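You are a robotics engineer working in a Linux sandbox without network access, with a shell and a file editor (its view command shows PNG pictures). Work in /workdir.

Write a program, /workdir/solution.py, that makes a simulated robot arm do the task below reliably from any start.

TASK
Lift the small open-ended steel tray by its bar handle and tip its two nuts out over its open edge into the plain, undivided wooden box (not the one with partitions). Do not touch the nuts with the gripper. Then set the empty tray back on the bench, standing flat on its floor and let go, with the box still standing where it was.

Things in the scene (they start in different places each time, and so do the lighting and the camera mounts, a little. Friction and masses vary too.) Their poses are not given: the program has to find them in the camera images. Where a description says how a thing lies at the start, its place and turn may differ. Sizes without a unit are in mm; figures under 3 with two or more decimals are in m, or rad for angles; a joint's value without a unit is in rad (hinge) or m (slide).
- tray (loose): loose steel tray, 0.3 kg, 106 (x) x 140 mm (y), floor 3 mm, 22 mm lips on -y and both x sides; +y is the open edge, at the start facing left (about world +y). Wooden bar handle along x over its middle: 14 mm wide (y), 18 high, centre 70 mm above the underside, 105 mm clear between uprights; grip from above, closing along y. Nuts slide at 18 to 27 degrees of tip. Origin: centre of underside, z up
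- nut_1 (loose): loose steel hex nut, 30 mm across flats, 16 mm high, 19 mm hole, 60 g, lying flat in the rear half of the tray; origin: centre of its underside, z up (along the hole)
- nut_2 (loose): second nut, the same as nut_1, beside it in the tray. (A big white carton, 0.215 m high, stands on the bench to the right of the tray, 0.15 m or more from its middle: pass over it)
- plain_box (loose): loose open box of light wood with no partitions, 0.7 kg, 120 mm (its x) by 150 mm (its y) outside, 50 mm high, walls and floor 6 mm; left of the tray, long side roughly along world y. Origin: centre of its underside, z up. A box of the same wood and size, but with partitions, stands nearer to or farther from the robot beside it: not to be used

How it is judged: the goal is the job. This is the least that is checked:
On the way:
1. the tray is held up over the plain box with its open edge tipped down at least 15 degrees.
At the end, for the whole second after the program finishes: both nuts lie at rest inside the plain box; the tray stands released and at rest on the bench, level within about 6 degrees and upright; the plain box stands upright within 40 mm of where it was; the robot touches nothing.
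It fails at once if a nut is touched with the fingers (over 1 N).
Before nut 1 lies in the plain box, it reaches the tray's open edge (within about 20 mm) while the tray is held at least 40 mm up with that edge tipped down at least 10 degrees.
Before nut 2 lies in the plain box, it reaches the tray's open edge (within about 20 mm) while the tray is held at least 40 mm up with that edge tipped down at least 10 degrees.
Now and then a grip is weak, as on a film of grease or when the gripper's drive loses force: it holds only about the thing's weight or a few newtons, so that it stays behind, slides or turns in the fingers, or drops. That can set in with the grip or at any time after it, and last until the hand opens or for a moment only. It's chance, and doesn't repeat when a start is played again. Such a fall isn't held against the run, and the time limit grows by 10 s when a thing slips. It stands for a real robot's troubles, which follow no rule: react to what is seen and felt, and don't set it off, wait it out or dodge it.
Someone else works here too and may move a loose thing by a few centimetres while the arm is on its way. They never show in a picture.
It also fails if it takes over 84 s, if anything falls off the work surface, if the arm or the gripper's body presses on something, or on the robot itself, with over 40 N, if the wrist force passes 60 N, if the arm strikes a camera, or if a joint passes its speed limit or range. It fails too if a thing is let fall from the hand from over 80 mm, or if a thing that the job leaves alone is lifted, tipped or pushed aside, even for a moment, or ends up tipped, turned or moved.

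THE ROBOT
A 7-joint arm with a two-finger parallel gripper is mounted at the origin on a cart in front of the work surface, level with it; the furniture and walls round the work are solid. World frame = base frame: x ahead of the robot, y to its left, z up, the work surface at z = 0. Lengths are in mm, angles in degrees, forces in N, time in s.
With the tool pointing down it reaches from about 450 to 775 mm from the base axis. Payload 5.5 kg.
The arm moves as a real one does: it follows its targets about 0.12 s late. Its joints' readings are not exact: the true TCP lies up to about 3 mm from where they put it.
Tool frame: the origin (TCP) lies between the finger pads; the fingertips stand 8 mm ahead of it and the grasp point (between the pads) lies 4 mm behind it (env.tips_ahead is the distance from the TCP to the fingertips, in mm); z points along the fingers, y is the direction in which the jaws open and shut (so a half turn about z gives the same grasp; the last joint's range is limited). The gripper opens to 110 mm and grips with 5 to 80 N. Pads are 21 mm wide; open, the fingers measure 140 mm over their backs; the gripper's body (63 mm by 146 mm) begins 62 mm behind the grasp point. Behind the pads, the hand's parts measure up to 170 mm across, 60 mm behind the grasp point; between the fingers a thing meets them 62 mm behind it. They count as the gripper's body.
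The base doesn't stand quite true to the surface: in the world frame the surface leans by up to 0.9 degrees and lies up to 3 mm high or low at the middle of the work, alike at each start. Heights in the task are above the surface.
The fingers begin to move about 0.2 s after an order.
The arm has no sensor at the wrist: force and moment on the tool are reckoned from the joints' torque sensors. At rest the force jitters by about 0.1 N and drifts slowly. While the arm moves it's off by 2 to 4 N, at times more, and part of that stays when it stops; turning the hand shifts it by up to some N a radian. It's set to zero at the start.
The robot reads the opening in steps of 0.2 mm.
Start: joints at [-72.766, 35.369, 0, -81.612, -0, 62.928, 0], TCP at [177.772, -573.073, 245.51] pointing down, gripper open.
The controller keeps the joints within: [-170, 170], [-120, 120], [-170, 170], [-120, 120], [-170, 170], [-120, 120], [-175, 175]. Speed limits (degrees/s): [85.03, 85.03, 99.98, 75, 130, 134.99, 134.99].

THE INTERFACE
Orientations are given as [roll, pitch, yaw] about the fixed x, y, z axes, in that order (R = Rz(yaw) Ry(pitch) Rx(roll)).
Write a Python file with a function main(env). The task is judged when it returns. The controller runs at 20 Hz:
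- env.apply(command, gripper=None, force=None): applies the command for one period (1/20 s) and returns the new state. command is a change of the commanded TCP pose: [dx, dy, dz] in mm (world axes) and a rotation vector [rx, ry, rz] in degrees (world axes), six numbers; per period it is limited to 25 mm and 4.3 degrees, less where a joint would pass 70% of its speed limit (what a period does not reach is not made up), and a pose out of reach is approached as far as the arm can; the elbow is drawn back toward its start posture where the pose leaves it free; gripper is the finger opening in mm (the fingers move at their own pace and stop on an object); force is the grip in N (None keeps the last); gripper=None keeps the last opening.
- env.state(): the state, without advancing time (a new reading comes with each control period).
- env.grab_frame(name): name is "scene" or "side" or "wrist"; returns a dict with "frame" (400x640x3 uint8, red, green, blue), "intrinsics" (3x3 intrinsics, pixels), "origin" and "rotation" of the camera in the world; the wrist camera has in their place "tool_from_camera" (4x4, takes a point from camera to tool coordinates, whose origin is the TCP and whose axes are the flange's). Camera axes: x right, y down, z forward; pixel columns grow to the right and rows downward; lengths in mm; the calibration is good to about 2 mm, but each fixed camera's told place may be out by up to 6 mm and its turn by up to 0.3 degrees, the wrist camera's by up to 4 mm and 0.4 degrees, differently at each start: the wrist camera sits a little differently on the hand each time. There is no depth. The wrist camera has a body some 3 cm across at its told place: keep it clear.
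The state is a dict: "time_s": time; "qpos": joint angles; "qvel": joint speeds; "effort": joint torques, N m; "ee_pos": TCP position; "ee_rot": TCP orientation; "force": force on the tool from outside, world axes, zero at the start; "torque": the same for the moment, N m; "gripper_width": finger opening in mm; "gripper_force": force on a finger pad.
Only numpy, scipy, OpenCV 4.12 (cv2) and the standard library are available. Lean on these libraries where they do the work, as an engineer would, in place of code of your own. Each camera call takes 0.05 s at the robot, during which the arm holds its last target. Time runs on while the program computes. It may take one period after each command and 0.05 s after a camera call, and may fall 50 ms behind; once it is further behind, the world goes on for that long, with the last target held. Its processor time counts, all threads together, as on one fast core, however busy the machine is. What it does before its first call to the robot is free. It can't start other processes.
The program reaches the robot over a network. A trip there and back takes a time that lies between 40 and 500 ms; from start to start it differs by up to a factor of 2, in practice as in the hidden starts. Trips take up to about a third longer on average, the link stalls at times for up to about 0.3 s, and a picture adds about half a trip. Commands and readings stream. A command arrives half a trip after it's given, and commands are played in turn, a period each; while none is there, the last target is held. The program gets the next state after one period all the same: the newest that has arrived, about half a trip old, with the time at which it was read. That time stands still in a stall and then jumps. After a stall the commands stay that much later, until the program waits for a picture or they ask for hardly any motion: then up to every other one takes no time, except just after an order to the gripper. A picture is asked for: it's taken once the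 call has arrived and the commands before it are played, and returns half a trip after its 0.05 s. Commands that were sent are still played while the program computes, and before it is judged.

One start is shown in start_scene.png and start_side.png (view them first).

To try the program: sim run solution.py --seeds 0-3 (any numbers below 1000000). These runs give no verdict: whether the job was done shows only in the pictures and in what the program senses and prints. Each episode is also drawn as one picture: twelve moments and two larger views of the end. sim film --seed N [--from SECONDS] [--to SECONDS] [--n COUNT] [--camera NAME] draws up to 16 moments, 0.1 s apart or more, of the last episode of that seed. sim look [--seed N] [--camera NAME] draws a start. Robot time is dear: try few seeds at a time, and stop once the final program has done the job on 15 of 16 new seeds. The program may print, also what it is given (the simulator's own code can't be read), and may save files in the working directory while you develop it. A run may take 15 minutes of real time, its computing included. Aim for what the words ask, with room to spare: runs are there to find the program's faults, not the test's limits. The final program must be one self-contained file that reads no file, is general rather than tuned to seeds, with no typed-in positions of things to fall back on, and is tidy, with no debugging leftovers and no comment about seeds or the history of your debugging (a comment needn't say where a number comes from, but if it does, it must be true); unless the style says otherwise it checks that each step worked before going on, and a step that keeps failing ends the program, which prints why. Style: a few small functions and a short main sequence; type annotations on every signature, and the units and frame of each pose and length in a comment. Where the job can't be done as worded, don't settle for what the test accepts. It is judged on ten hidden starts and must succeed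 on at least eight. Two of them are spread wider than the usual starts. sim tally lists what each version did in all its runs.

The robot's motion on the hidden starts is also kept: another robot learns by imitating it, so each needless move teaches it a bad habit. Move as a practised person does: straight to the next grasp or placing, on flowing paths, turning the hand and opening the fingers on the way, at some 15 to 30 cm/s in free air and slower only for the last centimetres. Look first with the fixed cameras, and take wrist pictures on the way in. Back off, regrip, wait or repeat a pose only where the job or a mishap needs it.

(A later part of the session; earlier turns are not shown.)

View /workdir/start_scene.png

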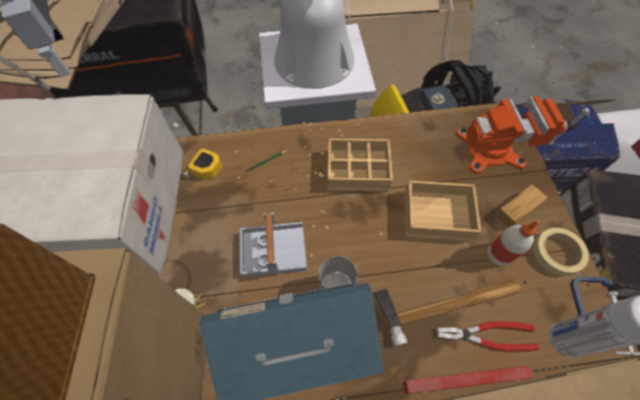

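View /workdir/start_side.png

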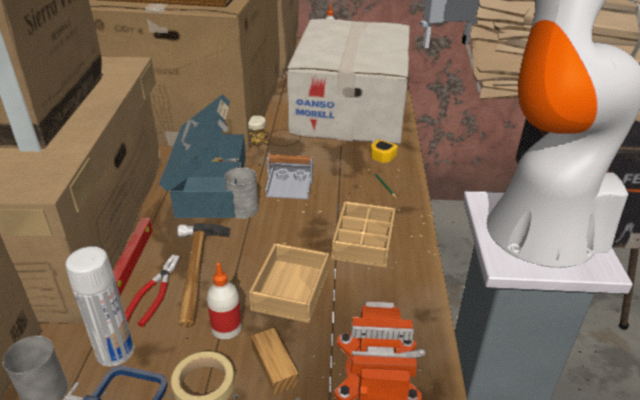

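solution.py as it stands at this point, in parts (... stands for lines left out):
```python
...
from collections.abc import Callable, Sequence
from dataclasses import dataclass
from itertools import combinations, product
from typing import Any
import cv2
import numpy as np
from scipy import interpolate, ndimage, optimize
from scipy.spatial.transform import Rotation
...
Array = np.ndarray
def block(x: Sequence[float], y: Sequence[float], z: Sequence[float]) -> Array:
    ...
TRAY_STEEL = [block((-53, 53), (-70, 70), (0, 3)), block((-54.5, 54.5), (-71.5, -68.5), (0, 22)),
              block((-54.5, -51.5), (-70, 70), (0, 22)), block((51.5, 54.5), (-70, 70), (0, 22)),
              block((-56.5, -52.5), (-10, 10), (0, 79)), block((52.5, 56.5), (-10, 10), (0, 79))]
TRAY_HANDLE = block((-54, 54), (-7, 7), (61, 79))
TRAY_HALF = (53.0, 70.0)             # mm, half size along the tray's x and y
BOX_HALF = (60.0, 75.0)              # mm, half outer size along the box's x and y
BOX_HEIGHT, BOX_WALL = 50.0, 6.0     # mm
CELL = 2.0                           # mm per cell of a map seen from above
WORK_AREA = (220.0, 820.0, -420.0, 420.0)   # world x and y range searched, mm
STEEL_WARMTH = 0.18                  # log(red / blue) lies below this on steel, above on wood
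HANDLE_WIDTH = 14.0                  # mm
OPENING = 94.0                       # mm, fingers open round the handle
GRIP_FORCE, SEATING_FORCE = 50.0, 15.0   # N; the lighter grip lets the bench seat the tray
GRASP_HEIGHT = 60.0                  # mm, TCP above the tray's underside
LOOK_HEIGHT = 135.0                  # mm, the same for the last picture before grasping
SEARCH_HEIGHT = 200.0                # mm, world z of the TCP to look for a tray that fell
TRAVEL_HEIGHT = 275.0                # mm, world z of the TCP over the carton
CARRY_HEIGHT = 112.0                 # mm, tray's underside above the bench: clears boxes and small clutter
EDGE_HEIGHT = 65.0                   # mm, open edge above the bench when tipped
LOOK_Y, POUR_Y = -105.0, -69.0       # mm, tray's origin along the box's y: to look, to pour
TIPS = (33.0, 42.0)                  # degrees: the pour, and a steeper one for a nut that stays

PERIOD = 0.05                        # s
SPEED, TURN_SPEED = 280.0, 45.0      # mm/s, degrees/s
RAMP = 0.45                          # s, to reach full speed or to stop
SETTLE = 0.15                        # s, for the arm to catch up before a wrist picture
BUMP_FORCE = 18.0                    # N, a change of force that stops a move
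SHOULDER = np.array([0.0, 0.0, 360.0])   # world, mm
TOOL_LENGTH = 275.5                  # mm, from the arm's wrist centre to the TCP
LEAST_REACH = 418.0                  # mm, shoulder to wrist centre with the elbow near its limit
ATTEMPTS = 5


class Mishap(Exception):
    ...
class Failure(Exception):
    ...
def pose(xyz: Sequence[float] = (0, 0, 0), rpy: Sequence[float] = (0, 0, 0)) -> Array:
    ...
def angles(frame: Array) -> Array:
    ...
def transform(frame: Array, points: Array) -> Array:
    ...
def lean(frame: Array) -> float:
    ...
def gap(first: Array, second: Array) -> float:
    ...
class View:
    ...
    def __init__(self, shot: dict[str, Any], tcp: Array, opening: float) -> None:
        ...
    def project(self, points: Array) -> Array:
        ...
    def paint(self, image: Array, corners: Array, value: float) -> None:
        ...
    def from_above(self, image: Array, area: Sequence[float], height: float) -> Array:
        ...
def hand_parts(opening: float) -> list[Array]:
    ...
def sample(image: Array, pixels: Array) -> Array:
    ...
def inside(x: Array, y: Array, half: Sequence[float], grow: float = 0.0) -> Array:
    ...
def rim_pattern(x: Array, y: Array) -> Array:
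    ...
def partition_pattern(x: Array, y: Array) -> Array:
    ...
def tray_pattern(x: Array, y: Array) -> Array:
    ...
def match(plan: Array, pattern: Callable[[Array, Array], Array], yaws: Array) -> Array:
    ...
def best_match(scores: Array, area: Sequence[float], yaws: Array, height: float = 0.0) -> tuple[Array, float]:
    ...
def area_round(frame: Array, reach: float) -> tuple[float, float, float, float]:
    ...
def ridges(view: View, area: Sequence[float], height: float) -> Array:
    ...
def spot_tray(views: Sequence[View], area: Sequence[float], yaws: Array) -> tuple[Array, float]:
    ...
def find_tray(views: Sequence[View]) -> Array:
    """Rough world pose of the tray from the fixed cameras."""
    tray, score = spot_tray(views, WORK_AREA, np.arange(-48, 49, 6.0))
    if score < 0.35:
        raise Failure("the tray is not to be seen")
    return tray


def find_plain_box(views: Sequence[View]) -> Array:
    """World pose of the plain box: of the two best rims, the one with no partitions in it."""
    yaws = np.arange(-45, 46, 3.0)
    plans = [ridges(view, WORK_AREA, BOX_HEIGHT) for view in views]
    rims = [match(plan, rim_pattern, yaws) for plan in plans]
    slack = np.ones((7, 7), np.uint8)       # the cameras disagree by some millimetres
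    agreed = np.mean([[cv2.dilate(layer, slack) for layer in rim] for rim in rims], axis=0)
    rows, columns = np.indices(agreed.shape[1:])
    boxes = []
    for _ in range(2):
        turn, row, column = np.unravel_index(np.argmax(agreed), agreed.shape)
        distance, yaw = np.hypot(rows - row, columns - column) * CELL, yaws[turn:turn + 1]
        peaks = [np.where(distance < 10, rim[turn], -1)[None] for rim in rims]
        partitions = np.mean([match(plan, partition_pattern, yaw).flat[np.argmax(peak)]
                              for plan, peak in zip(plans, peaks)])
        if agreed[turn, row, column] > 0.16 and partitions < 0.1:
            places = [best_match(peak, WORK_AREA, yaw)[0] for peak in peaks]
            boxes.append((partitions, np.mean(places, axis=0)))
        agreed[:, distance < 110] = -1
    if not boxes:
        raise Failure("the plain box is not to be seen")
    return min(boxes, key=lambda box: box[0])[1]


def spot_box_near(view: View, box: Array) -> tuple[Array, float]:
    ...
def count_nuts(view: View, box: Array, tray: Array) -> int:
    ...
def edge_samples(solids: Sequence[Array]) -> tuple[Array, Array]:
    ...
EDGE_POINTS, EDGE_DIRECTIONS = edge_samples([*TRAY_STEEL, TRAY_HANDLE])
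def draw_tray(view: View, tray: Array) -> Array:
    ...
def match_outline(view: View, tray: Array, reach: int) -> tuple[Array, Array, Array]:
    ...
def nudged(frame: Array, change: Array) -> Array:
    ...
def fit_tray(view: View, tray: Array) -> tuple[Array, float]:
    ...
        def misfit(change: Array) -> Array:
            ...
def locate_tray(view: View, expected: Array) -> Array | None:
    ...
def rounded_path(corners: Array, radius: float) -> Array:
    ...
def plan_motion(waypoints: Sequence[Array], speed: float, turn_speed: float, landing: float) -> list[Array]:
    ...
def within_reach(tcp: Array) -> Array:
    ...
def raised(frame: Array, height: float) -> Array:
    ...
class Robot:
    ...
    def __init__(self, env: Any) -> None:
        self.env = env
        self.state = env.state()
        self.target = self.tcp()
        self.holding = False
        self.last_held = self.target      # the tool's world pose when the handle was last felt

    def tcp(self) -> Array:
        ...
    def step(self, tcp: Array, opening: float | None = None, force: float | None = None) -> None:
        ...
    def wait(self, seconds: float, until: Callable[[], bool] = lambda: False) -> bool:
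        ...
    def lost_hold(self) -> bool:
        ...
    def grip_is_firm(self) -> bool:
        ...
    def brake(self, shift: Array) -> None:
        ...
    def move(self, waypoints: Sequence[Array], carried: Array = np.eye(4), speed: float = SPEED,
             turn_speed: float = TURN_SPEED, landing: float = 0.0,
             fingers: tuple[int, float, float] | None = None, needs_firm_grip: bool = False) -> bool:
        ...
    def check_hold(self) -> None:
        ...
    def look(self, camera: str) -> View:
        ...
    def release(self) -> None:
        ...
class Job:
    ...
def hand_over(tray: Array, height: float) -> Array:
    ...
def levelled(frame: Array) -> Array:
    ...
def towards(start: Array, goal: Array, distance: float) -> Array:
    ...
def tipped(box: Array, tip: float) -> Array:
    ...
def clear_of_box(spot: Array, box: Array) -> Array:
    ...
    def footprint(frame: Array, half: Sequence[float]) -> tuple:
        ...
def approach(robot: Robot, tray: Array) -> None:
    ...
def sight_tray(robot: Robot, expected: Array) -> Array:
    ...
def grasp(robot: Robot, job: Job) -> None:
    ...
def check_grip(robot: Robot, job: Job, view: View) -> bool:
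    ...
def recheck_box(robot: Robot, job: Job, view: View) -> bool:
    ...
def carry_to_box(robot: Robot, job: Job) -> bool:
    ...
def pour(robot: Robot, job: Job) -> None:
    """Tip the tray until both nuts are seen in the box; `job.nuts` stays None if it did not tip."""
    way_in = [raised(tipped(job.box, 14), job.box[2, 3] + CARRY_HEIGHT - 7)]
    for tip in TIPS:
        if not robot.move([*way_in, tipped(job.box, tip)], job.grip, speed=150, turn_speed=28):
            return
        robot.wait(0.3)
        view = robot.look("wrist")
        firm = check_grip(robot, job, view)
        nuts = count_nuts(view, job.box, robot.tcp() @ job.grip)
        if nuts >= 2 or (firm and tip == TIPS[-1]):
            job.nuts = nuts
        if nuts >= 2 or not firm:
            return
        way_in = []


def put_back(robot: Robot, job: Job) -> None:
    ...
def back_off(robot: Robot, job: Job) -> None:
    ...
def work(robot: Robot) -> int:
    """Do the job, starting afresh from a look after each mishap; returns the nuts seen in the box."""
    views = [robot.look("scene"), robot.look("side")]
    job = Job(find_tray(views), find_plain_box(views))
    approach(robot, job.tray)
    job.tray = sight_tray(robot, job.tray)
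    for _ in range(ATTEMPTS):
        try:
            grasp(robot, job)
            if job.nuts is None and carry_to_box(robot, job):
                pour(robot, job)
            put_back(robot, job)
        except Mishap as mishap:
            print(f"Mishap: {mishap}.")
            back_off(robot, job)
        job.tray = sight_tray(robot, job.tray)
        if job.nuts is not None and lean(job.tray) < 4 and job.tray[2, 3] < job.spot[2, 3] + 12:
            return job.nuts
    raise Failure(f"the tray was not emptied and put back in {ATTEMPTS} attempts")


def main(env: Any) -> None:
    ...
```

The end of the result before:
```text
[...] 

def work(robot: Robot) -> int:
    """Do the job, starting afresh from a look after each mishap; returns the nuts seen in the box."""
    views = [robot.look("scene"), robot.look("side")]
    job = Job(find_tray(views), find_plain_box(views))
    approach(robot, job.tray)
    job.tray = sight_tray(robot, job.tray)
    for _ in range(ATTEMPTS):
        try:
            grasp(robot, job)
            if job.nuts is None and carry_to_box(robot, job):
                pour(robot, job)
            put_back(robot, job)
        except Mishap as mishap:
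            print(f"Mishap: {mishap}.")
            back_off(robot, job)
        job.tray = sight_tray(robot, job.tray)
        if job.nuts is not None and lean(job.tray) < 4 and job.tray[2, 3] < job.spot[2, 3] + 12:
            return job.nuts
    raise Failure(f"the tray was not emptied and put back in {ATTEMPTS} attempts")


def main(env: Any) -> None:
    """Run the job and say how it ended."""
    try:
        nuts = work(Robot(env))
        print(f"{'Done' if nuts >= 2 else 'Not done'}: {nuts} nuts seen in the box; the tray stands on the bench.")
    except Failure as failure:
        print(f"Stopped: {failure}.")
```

```bash
cd /workdir; python3 - <<'E'
import glob,pickle,numpy as np
for f in sorted(glob.glob('data/run_*')):
    sh,log=pickle.load(open(f,'rb'))
    F=np.array([l[3]['force'] for l in log]); z=np.array([l[3]['ee_pos'][2] for l in log]); air=z>110
    d=max(np.linalg.norm(F[i:i+70][air[i:i+70]]-F[i],axis=1).max(initial=0) for i in range(len(F)) if np.abs(log[i][0]).max()<.3)
    print(round(d,1),end=' ')
src=open('solution.py').read()
def rep(a,b):
    global src
    assert src.count(a)==1,a
    src=src.replace(a,b)
rep('BUMP_FORCE = 18.0','BUMP_FORCE = 25.0')
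rep('''                pour(robot, job)
            put_back''','''                pour(robot, job)
            if job.nuts is None:
                print("Could not pour with this grip: putting the tray down to grip it afresh.")
            put_back''')
rep("`job.nuts` stays None if it did not tip.","`job.nuts` stays None if the pour broke off.")
rep("-> tuple:\n","-> tuple[Any, Any, float]:\n        \"\"\"Centre, size with a margin (world, mm) and yaw (degrees), as OpenCV takes them.\"\"\"\n")
rep("self.last_held = self.target      #","self.last_held = self.target    #")
open('solution.py','w').write(src)
E
echo; sim run solution.py --seeds 100-107
```

```text
16.0 8.3 8.6 8.2 10.3 12.6 8.3 8.3 26.3 18.0 10.1 19.5 22.8 8.2 15.9 10.4 11.2 
seed 100: ran (17.75 s, 0.62 s of it while the program computed)
  peaks (forces smoothed over 0.04 s; joint_speed as a share of its limit): {'wrist_N': 7.84, 'joint_speed': 0.55}
  printed:
    Done: 2 nuts seen in the box; the tray stands on the bench.
seed 101: ran (17.39 s, 0.69 s of it while the program computed)
  peaks (forces smoothed over 0.04 s; joint_speed as a share of its limit): {'wrist_N': 6.02, 'joint_speed': 0.5}
  printed:
    Done: 2 nuts seen in the box; the tray stands on the bench.
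seed 102: ran (18.2 s, 0.65 s of it while the program computed)
  peaks (forces smoothed over 0.04 s; joint_speed as a share of its limit): {'wrist_N': 5.95, 'joint_speed': 0.53}
  printed:
    Done: 2 nuts seen in the box; the tray stands on the bench.
seed 103: ran (16.23 s, 0.68 s of it while the program computed)
  peaks (forces smoothed over 0.04 s; joint_speed as a share of its limit): {'wrist_N': 5.89, 'joint_speed': 0.58}
  printed:
    Done: 2 nuts seen in the box; the tray stands on the bench.
seed 104: ran (17.86 s, 0.69 s of it while the program computed)
  peaks (forces smoothed over 0.04 s; joint_speed as a share of its limit): {'wrist_N': 6.18, 'joint_speed': 0.49}
  printed:
    Done: 2 nuts seen in the box; the tray stands on the bench.
seed 105: ran (16.87 s, 0.55 s of it while the program computed)
  peaks (forces smoothed over 0.04 s; joint_speed as a share of its limit): {'wrist_N': 6.81, 'joint_speed': 0.5}
  printed:
    Done: 2 nuts seen in the box; the tray stands on the bench.
seed 106: ran (17.31 s, 0.62 s of it while the program computed)
  peaks (forces smoothed over 0.04 s; joint_speed as a share of its limit): {'wrist_N': 6.02, 'joint_speed': 0.5}
  printed:
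    Done: 2 nuts seen in the box; the tray stands on the bench.
seed 107: ran (17.39 s, 0.69 s of it while the program computed)
  peaks (forces smoothed over 0.04 s; joint_speed as a share of its limit): {'wrist_N': 7.17, 'joint_speed': 0.54}
  printed:
    Done: 2 nuts seen in the box; the tray stands on the bench.
seed 100 drawn, picture: /workdir/pics/film_32_100.png
seed 101 drawn, picture: /workdir/pics/film_32_101.png
seed 102 drawn, picture: /workdir/pics/film_32_102.png
seed 103 drawn, picture: /workdir/pics/film_32_103.png
seed 104 drawn, picture: /workdir/pics/film_32_104.png
seed 105 drawn, picture: /workdir/pics/film_32_105.png
seed 106 drawn, picture: /workdir/pics/film_32_106.png
seed 107 drawn, picture: /workdir/pics/film_32_107.png
8 run
```

```bash
cd /workdir; sim run solution.py --seeds 108-115 | grep -v drawn; python3 - <<'E'
import cv2,glob,numpy as np
for k,r in enumerate((range(100,108),range(108,116))):
    T=[]
    for s in r:
        im=cv2.imread(sorted(glob.glob(f'pics/film_*_{s}.png'))[-1])
        a=cv2.resize(im[30:190,60:280],None,fx=1.5,fy=1.5,interpolation=cv2.INTER_CUBIC); b=cv2.resize(im[480:640,960:1180],None,fx=1.5,fy=1.5,interpolation=cv2.INTER_CUBIC)
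        c=im[810:1050,760:1060]
        t=np.hstack([a,b,c]); cv2.putText(t,str(s),(5,20),0,.7,(0,255,255),2); T.append(t)
    cv2.imwrite(f'pics/end{k}.png',np.vstack([np.hstack(T[i:i+2]) for i in range(0,8,2)]))
E
```

View /workdir/pics/end0.png

View /workdir/pics/end1.png

```text
seed 108: ran (18.0 s, 0.66 s of it while the program computed)
  peaks (forces smoothed over 0.04 s; joint_speed as a share of its limit): {'wrist_N': 6.45, 'joint_speed': 0.45}
  printed:
    Done: 2 nuts seen in the box; the tray stands on the bench.
seed 109: ran (16.87 s, 0.71 s of it while the program computed)
  peaks (forces smoothed over 0.04 s; joint_speed as a share of its limit): {'wrist_N': 5.99, 'joint_speed': 0.5}
  printed:
    Done: 2 nuts seen in the box; the tray stands on the bench.
seed 110: ran (17.92 s, 0.68 s of it while the program computed)
  peaks (forces smoothed over 0.04 s; joint_speed as a share of its limit): {'wrist_N': 6.98, 'joint_speed': 0.56}
  printed:
    Done: 2 nuts seen in the box; the tray stands on the bench.
seed 111: ran (18.4 s, 0.68 s of it while the program computed)
  peaks (forces smoothed over 0.04 s; joint_speed as a share of its limit): {'wrist_N': 6.69, 'joint_speed': 0.51}
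  printed:
    Done: 2 nuts seen in the box; the tray stands on the bench.
seed 112: ran (16.92 s, 0.68 s of it while the program computed)
  peaks (forces smoothed over 0.04 s; joint_speed as a share of its limit): {'wrist_N': 6.07, 'joint_speed': 0.53}
  printed:
    Done: 2 nuts seen in the box; the tray stands on the bench.
seed 113: ran (17.85 s, 0.7 s of it while the program computed)
  peaks (forces smoothed over 0.04 s; joint_speed as a share of its limit): {'wrist_N': 6.22, 'joint_speed': 0.49}
  printed:
    Done: 2 nuts seen in the box; the tray stands on the bench.
seed 114: ran (16.67 s, 0.71 s of it while the program computed)
  peaks (forces smoothed over 0.04 s; joint_speed as a share of its limit): {'wrist_N': 6.91, 'joint_speed': 0.56}
  printed:
    Done: 2 nuts seen in the box; the tray stands on the bench.
seed 115: ran (23.4 s, 0.68 s of it while the program computed)
  peaks (forces smoothed over 0.04 s; joint_speed as a share of its limit): {'wrist_N': 19.39, 'joint_speed': 0.5}
  printed:
    Could not pour with this grip: putting the tray down to grip it afresh.
    Done: 2 nuts seen in the box; the tray stands on the bench.
8 run
```

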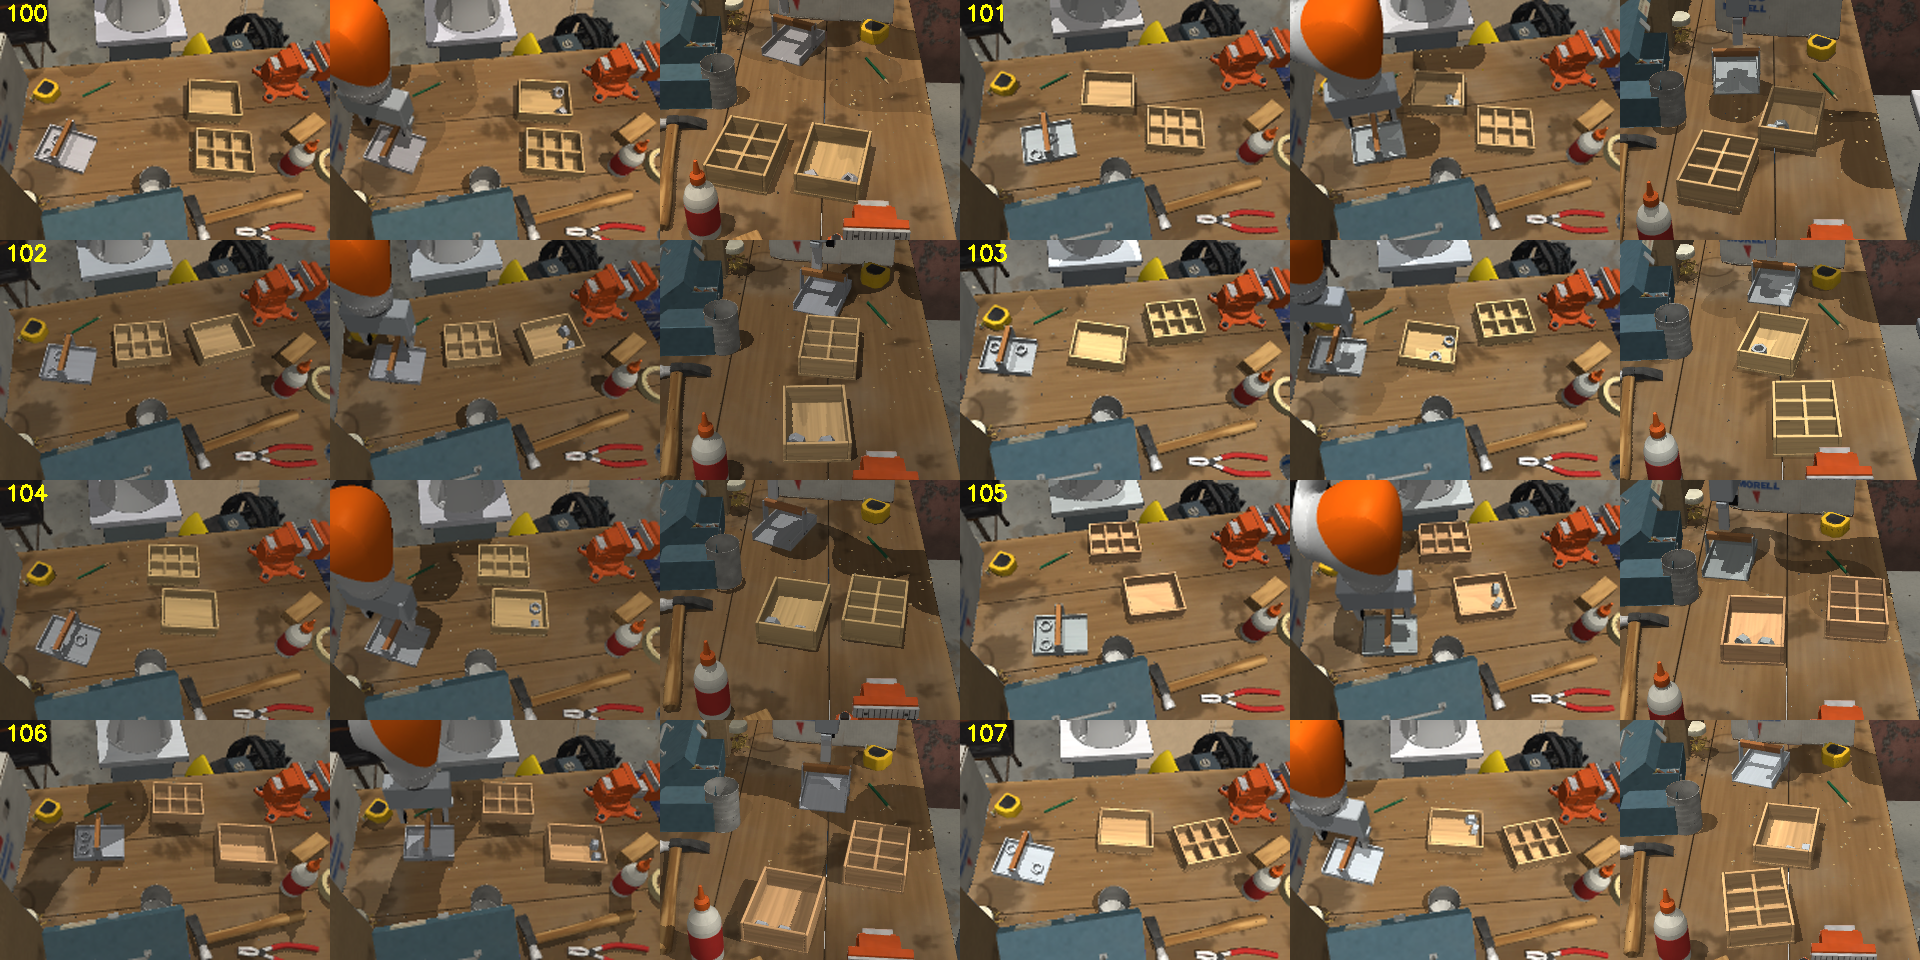

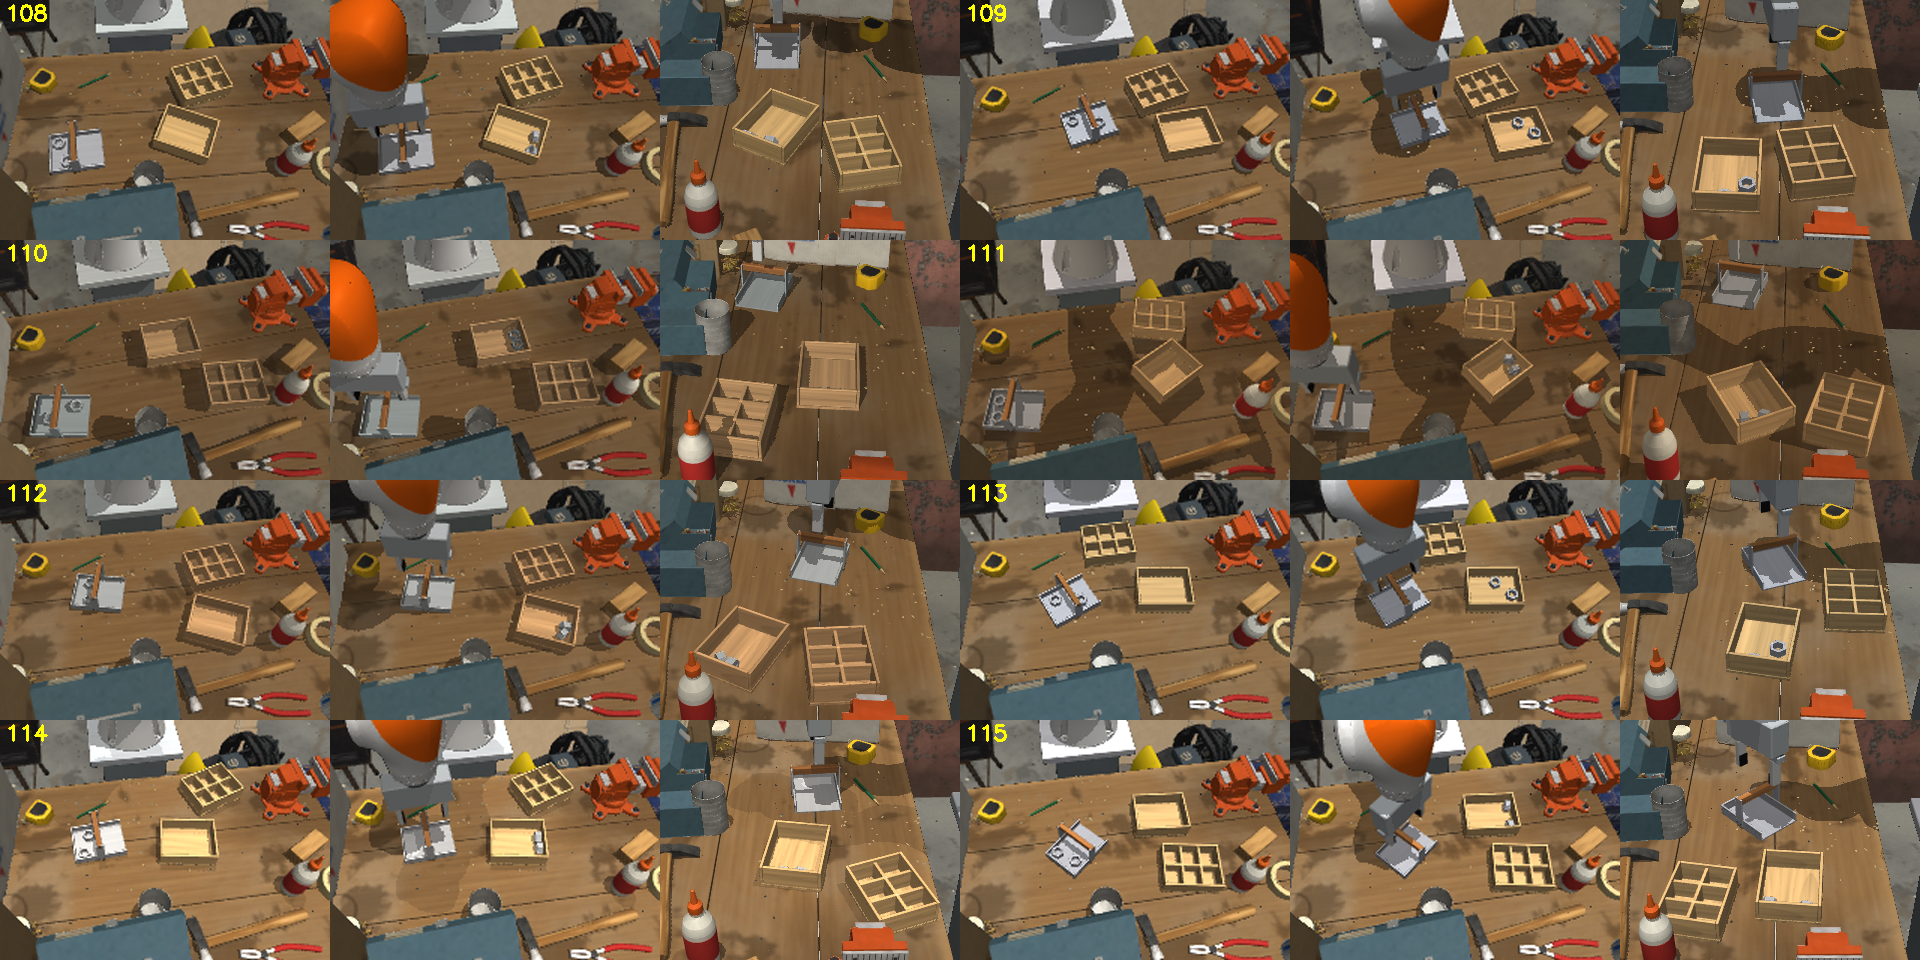

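```bash
cd /workdir; sim film --seed 115 --from 6.2 --to 12.2 --n 16 --camera wrist; sim film --seed 101 --from 10.6 --to 12.4 --n 4 --camera wrist; cat > t4.py <<'E'
import glob,pickle
from solution import *
for f in sorted(glob.glob('data/cap_*'))[:4]:
    s=pickle.load(open(f,'rb'))[0]
    def views(W):
        out=[]
        for g in s[:2]:
            C=W@pose(g['origin'],g['rotation']); out.append(View(dict(g,origin=C[:3,3],rotation=angles(C)),np.eye(4),0))
        return out
    for name,fn in (('box',find_plain_box),('tray',find_tray)):
        b=fn(views(np.eye(4))); r=[]
        for y in (-60,-55,-50,50,55,60):
            W=pose(b[:3,3],(0,0,y))@np.linalg.inv(b)
            try: c=fn(views(W)); r.append((y,round(gap(b,c)),round(angles(c)[2])))
            except Failure: r.append((y,'none'))
        print(name,r)
E
python3 t4.py; ls -t pics | head -3
```

```text
picture: /workdir/pics/part_1_115.png
picture: /workdir/pics/part_2_101.png
box [(-60, 176, 24), (-55, 177, 27), (-50, 176, 33), (50, 22, -42), (55, 22, -36), (60, 177, -36)]
tray [(-60, 3, -48), (-55, 0, -48), (-50, 0, -48), (50, 0, 48), (55, 2, 48), (60, 3, 48)]
box [(-60, 172, 30), (-55, 129, 33), (-50, 129, 39), (50, 2, 45), (55, 129, -36), (60, 21, -33)]
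tray [(-60, 4, -48), (-55, 2, -48), (-50, 0, -48), (50, 2, 48), (55, 3, 48), (60, 4, 48)]
box [(-60, 199, 36), (-55, 172, 39), (-50, 2, -45), (50, 174, -36), (55, 173, -30), (60, 199, -24)]
tray [(-60, 6, -48), (-55, 2, -48), (-50, 0, -48), (50, 0, 48), (55, 0, 48), (60, 2, 48)]
box [(-60, 215, 33), (-55, 214, 39), (-50, 1, -45), (50, 219, -36), (55, 129, -33), (60, 219, -27)]
tray [(-60, 4, -48), (-55, 0, -48), (-50, 0, -48), (50, 0, 48), (55, 0, 48), (60, 3, 48)]
part_2_101.png
part_1_115.png
end1.png
```

View /workdir/pics/part_1_115.png

View /workdir/pics/part_2_101.png

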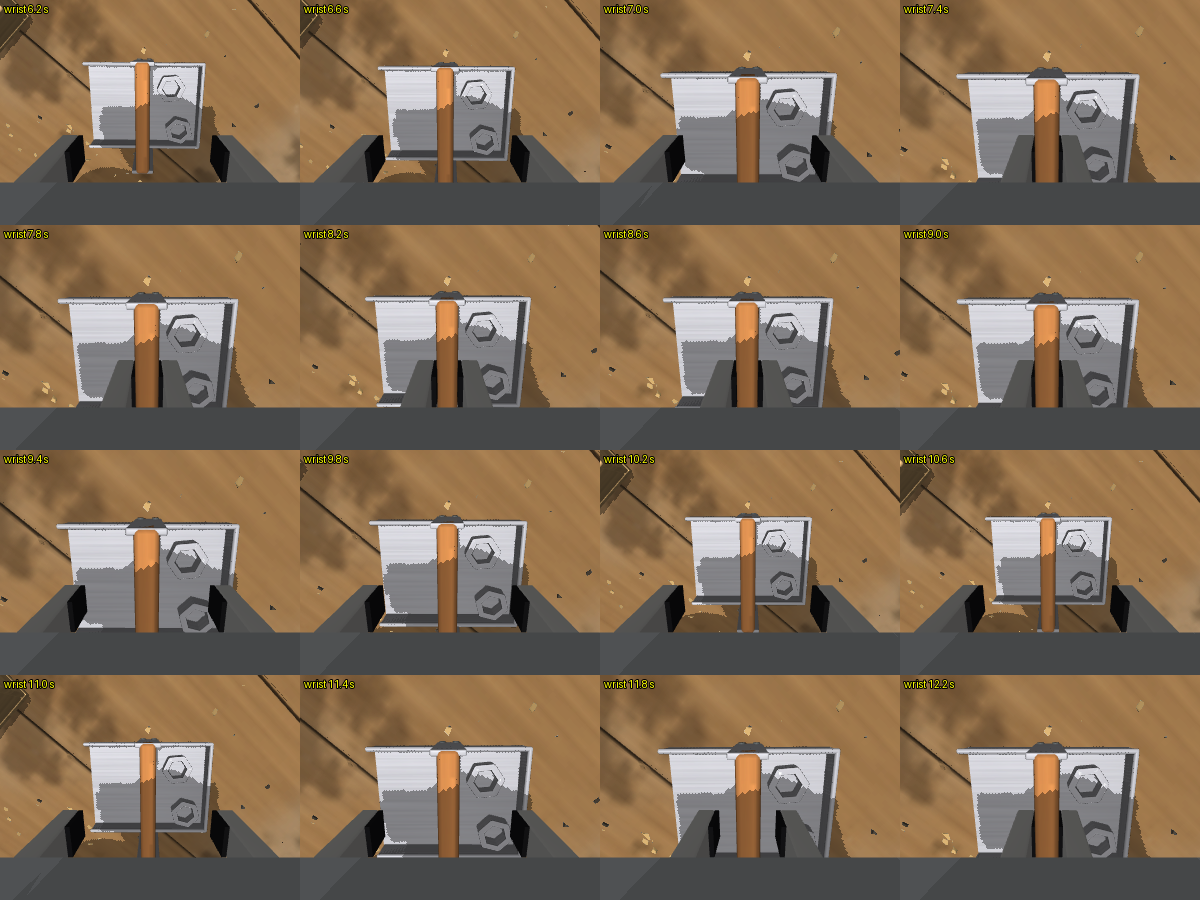

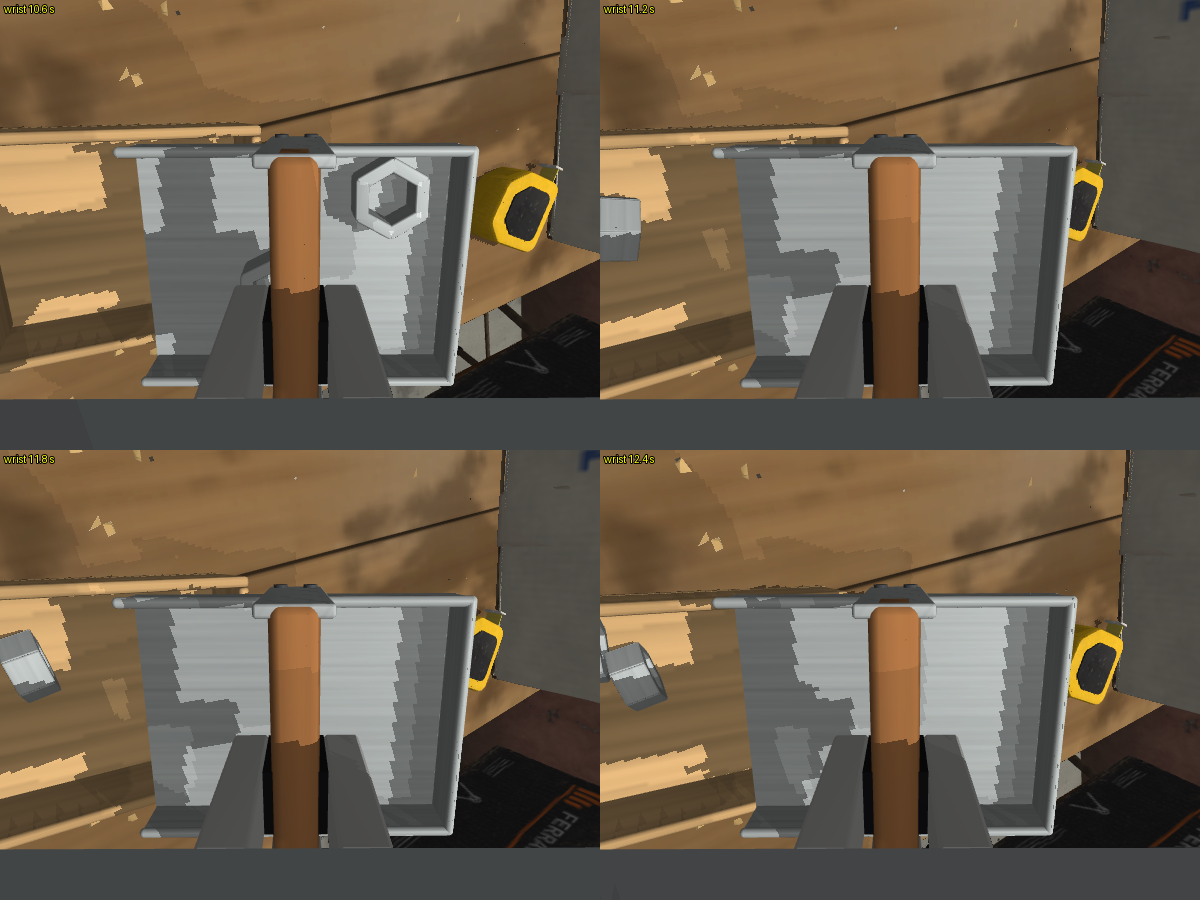

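```bash
cd /workdir; cp solution.py prev.py; python3 - <<'E'
src=open('solution.py').read()
def rep(a,b):
    global src
    assert src.count(a)==1,a
    src=src.replace(a,b)
rep('np.arange(-45, 46, 3.0)','np.arange(-66, 67, 3.0)')
rep('np.arange(-48, 49, 6.0)','np.arange(-66, 67, 6.0)')
rep('boxes.append((partitions, np.mean','boxes.append((agreed[turn, row, column] - partitions, np.mean')
rep('return min(boxes,','return max(boxes,')
open('solution.py','w').write(src)
E
python3 t4.py; python3 - <<'E'
import glob,pickle,numpy as np,solution as a,prev as b
n=0
for f in sorted(glob.glob('data/cap_*')+glob.glob('data/run_*')):
    v=[a.View(g,np.eye(4),0) for g in pickle.load(open(f,'rb'))[0][:2]]
    assert np.allclose(a.find_tray(v),b.find_tray(v)) and np.allclose(a.find_plain_box(v),b.find_plain_box(v)),f; n+=1
print('same on',n)
E
sim run solution.py --seeds 200-203 | grep -v drawn; python3 - <<'E'
import cv2,glob,numpy as np
T=[]
for s in range(200,204):
    im=cv2.imread(sorted(glob.glob(f'pics/film_*_{s}.png'))[-1])
    z=lambda x:cv2.resize(x,None,fx=1.5,fy=1.5,interpolation=cv2.INTER_CUBIC)
    T.append(np.hstack([z(im[30:190,60:280]),z(im[480:640,960:1180]),im[810:1050,760:1060]]))
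cv2.imwrite('pics/end0.png',np.vstack([np.hstack(T[:2]),np.hstack(T[2:])]))
E
grep -nE "DEV|seed|open\(" solution.py; awk 'length>120' solution.py; sim tally solution.py
```

View /workdir/pics/end0.png

```text
box [(-60, 1, -60), (-55, 1, -54), (-50, 1, -51), (50, 0, 51), (55, 0, 54), (60, 1, 60)]
tray [(-60, 0, -60), (-55, 0, -54), (-50, 0, -48), (50, 0, 54), (55, 0, 60), (60, 0, 60)]
box [(-60, 0, -60), (-55, 0, -57), (-50, 1, -51), (50, 1, 48), (55, 1, 54), (60, 1, 57)]
tray [(-60, 2, -60), (-55, 0, -54), (-50, 0, -48), (50, 2, 48), (55, 2, 54), (60, 2, 60)]
box [(-60, 1, -60), (-55, 2, -54), (-50, 2, -51), (50, 2, 51), (55, 1, 54), (60, 1, 60)]
tray [(-60, 0, -60), (-55, 0, -54), (-50, 0, -48), (50, 0, 48), (55, 0, 54), (60, 0, 60)]
box [(-60, 0, -60), (-55, 0, -54), (-50, 1, -48), (50, 1, 51), (55, 1, 57), (60, 0, 60)]
tray [(-60, 0, -60), (-55, 0, -54), (-50, 0, -48), (50, 0, 54), (55, 0, 54), (60, 0, 60)]
same on 23
seed 200: ran (18.42 s, 0.87 s of it while the program computed)
  peaks (forces smoothed over 0.04 s; joint_speed as a share of its limit): {'wrist_N': 6.27, 'joint_speed': 0.62}
  printed:
    Done: 2 nuts seen in the box; the tray stands on the bench.
seed 201: ran (16.85 s, 0.76 s of it while the program computed)
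  peaks (forces smoothed over 0.04 s; joint_speed as a share of its limit): {'wrist_N': 5.59, 'joint_speed': 0.61}
  printed:
    Done: 2 nuts seen in the box; the tray stands on the bench.
seed 202: ran (17.63 s, 0.9 s of it while the program computed)
  peaks (forces smoothed over 0.04 s; joint_speed as a share of its limit): {'wrist_N': 6.91, 'joint_speed': 0.48}
  printed:
    Done: 2 nuts seen in the box; the tray stands on the bench.
seed 203: ran (17.82 s, 0.88 s of it while the program computed)
  peaks (forces smoothed over 0.04 s; joint_speed as a share of its limit): {'wrist_N': 6.09, 'joint_speed': 0.52}
  printed:
    Done: 2 nuts seen in the box; the tray stands on the bench.
4 run
versions 1-3: 9 runs
version 4, dev.py: 6 runs, on seeds 3-8; peak wrist force 7 N, highest fall 39 mm, largest shift of a thing to be left alone 0 mm
version 5, fa.py: 1 runs, on seeds 3; peak wrist force 20 N, highest fall 41 mm, largest shift of a thing to be left alone 0 mm
version 6, fb.py: 1 runs, on seeds 1; peak wrist force 6 N, highest fall 62 mm, largest shift of a thing to be left alone 4 mm
version 7, fc.py: 1 runs, on seeds 5; peak wrist force 6 N, highest fall 48 mm, largest shift of a thing to be left alone 0 mm
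version 8, fd.py: 1 runs, on seeds 7; peak wrist force 14 N, highest fall 44 mm, largest shift of a thing to be left alone 0 mm
version 9, fa.py: 1 runs, on seeds 8; peak wrist force 19 N, highest fall 41 mm, largest shift of a thing to be left alone 0 mm
version 10, fb.py: 1 runs, on seeds 6; peak wrist force 6 N, highest fall 38 mm, largest shift of a thing to be left alone 1 mm
version 11, fc.py: 1 runs, on seeds 4; peak wrist force 15 N, highest fall 44 mm, largest shift of a thing to be left alone 0 mm
version 12, fd.py: 1 runs, on seeds 2; peak wrist force 7 N, highest fall 38 mm, largest shift of a thing to be left alone 0 mm
version 13, fd.py: 1 runs, on seeds 0; peak wrist force 6 N, highest fall 37 mm, largest shift of a thing to be left alone 0 mm
version 14, solution.py: 16 runs, on seeds 100-115; peak wrist force 19 N, highest fall 44 mm, largest shift of a thing to be left alone 0 mm
version 15, solution.py as it stands: 4 runs, on seeds 200-203; peak wrist force 7 N, highest fall 38 mm, largest shift of a thing to be left alone 0 mm
```

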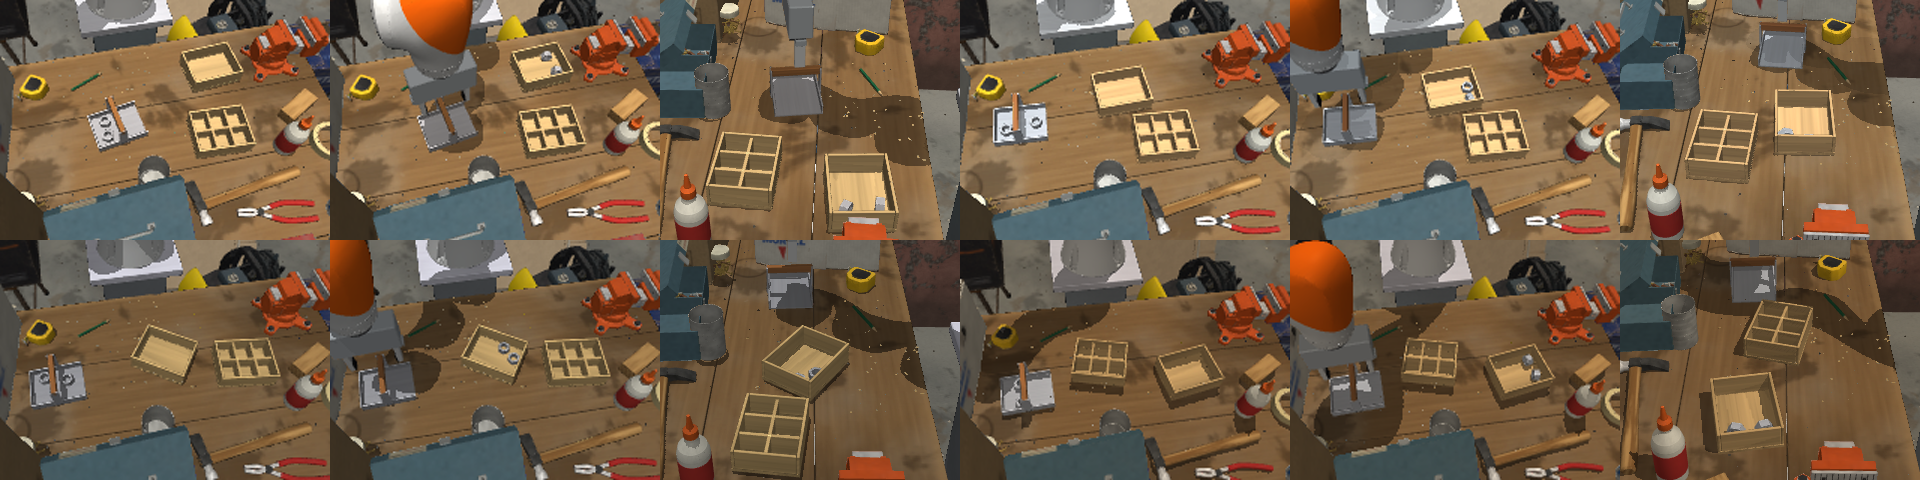

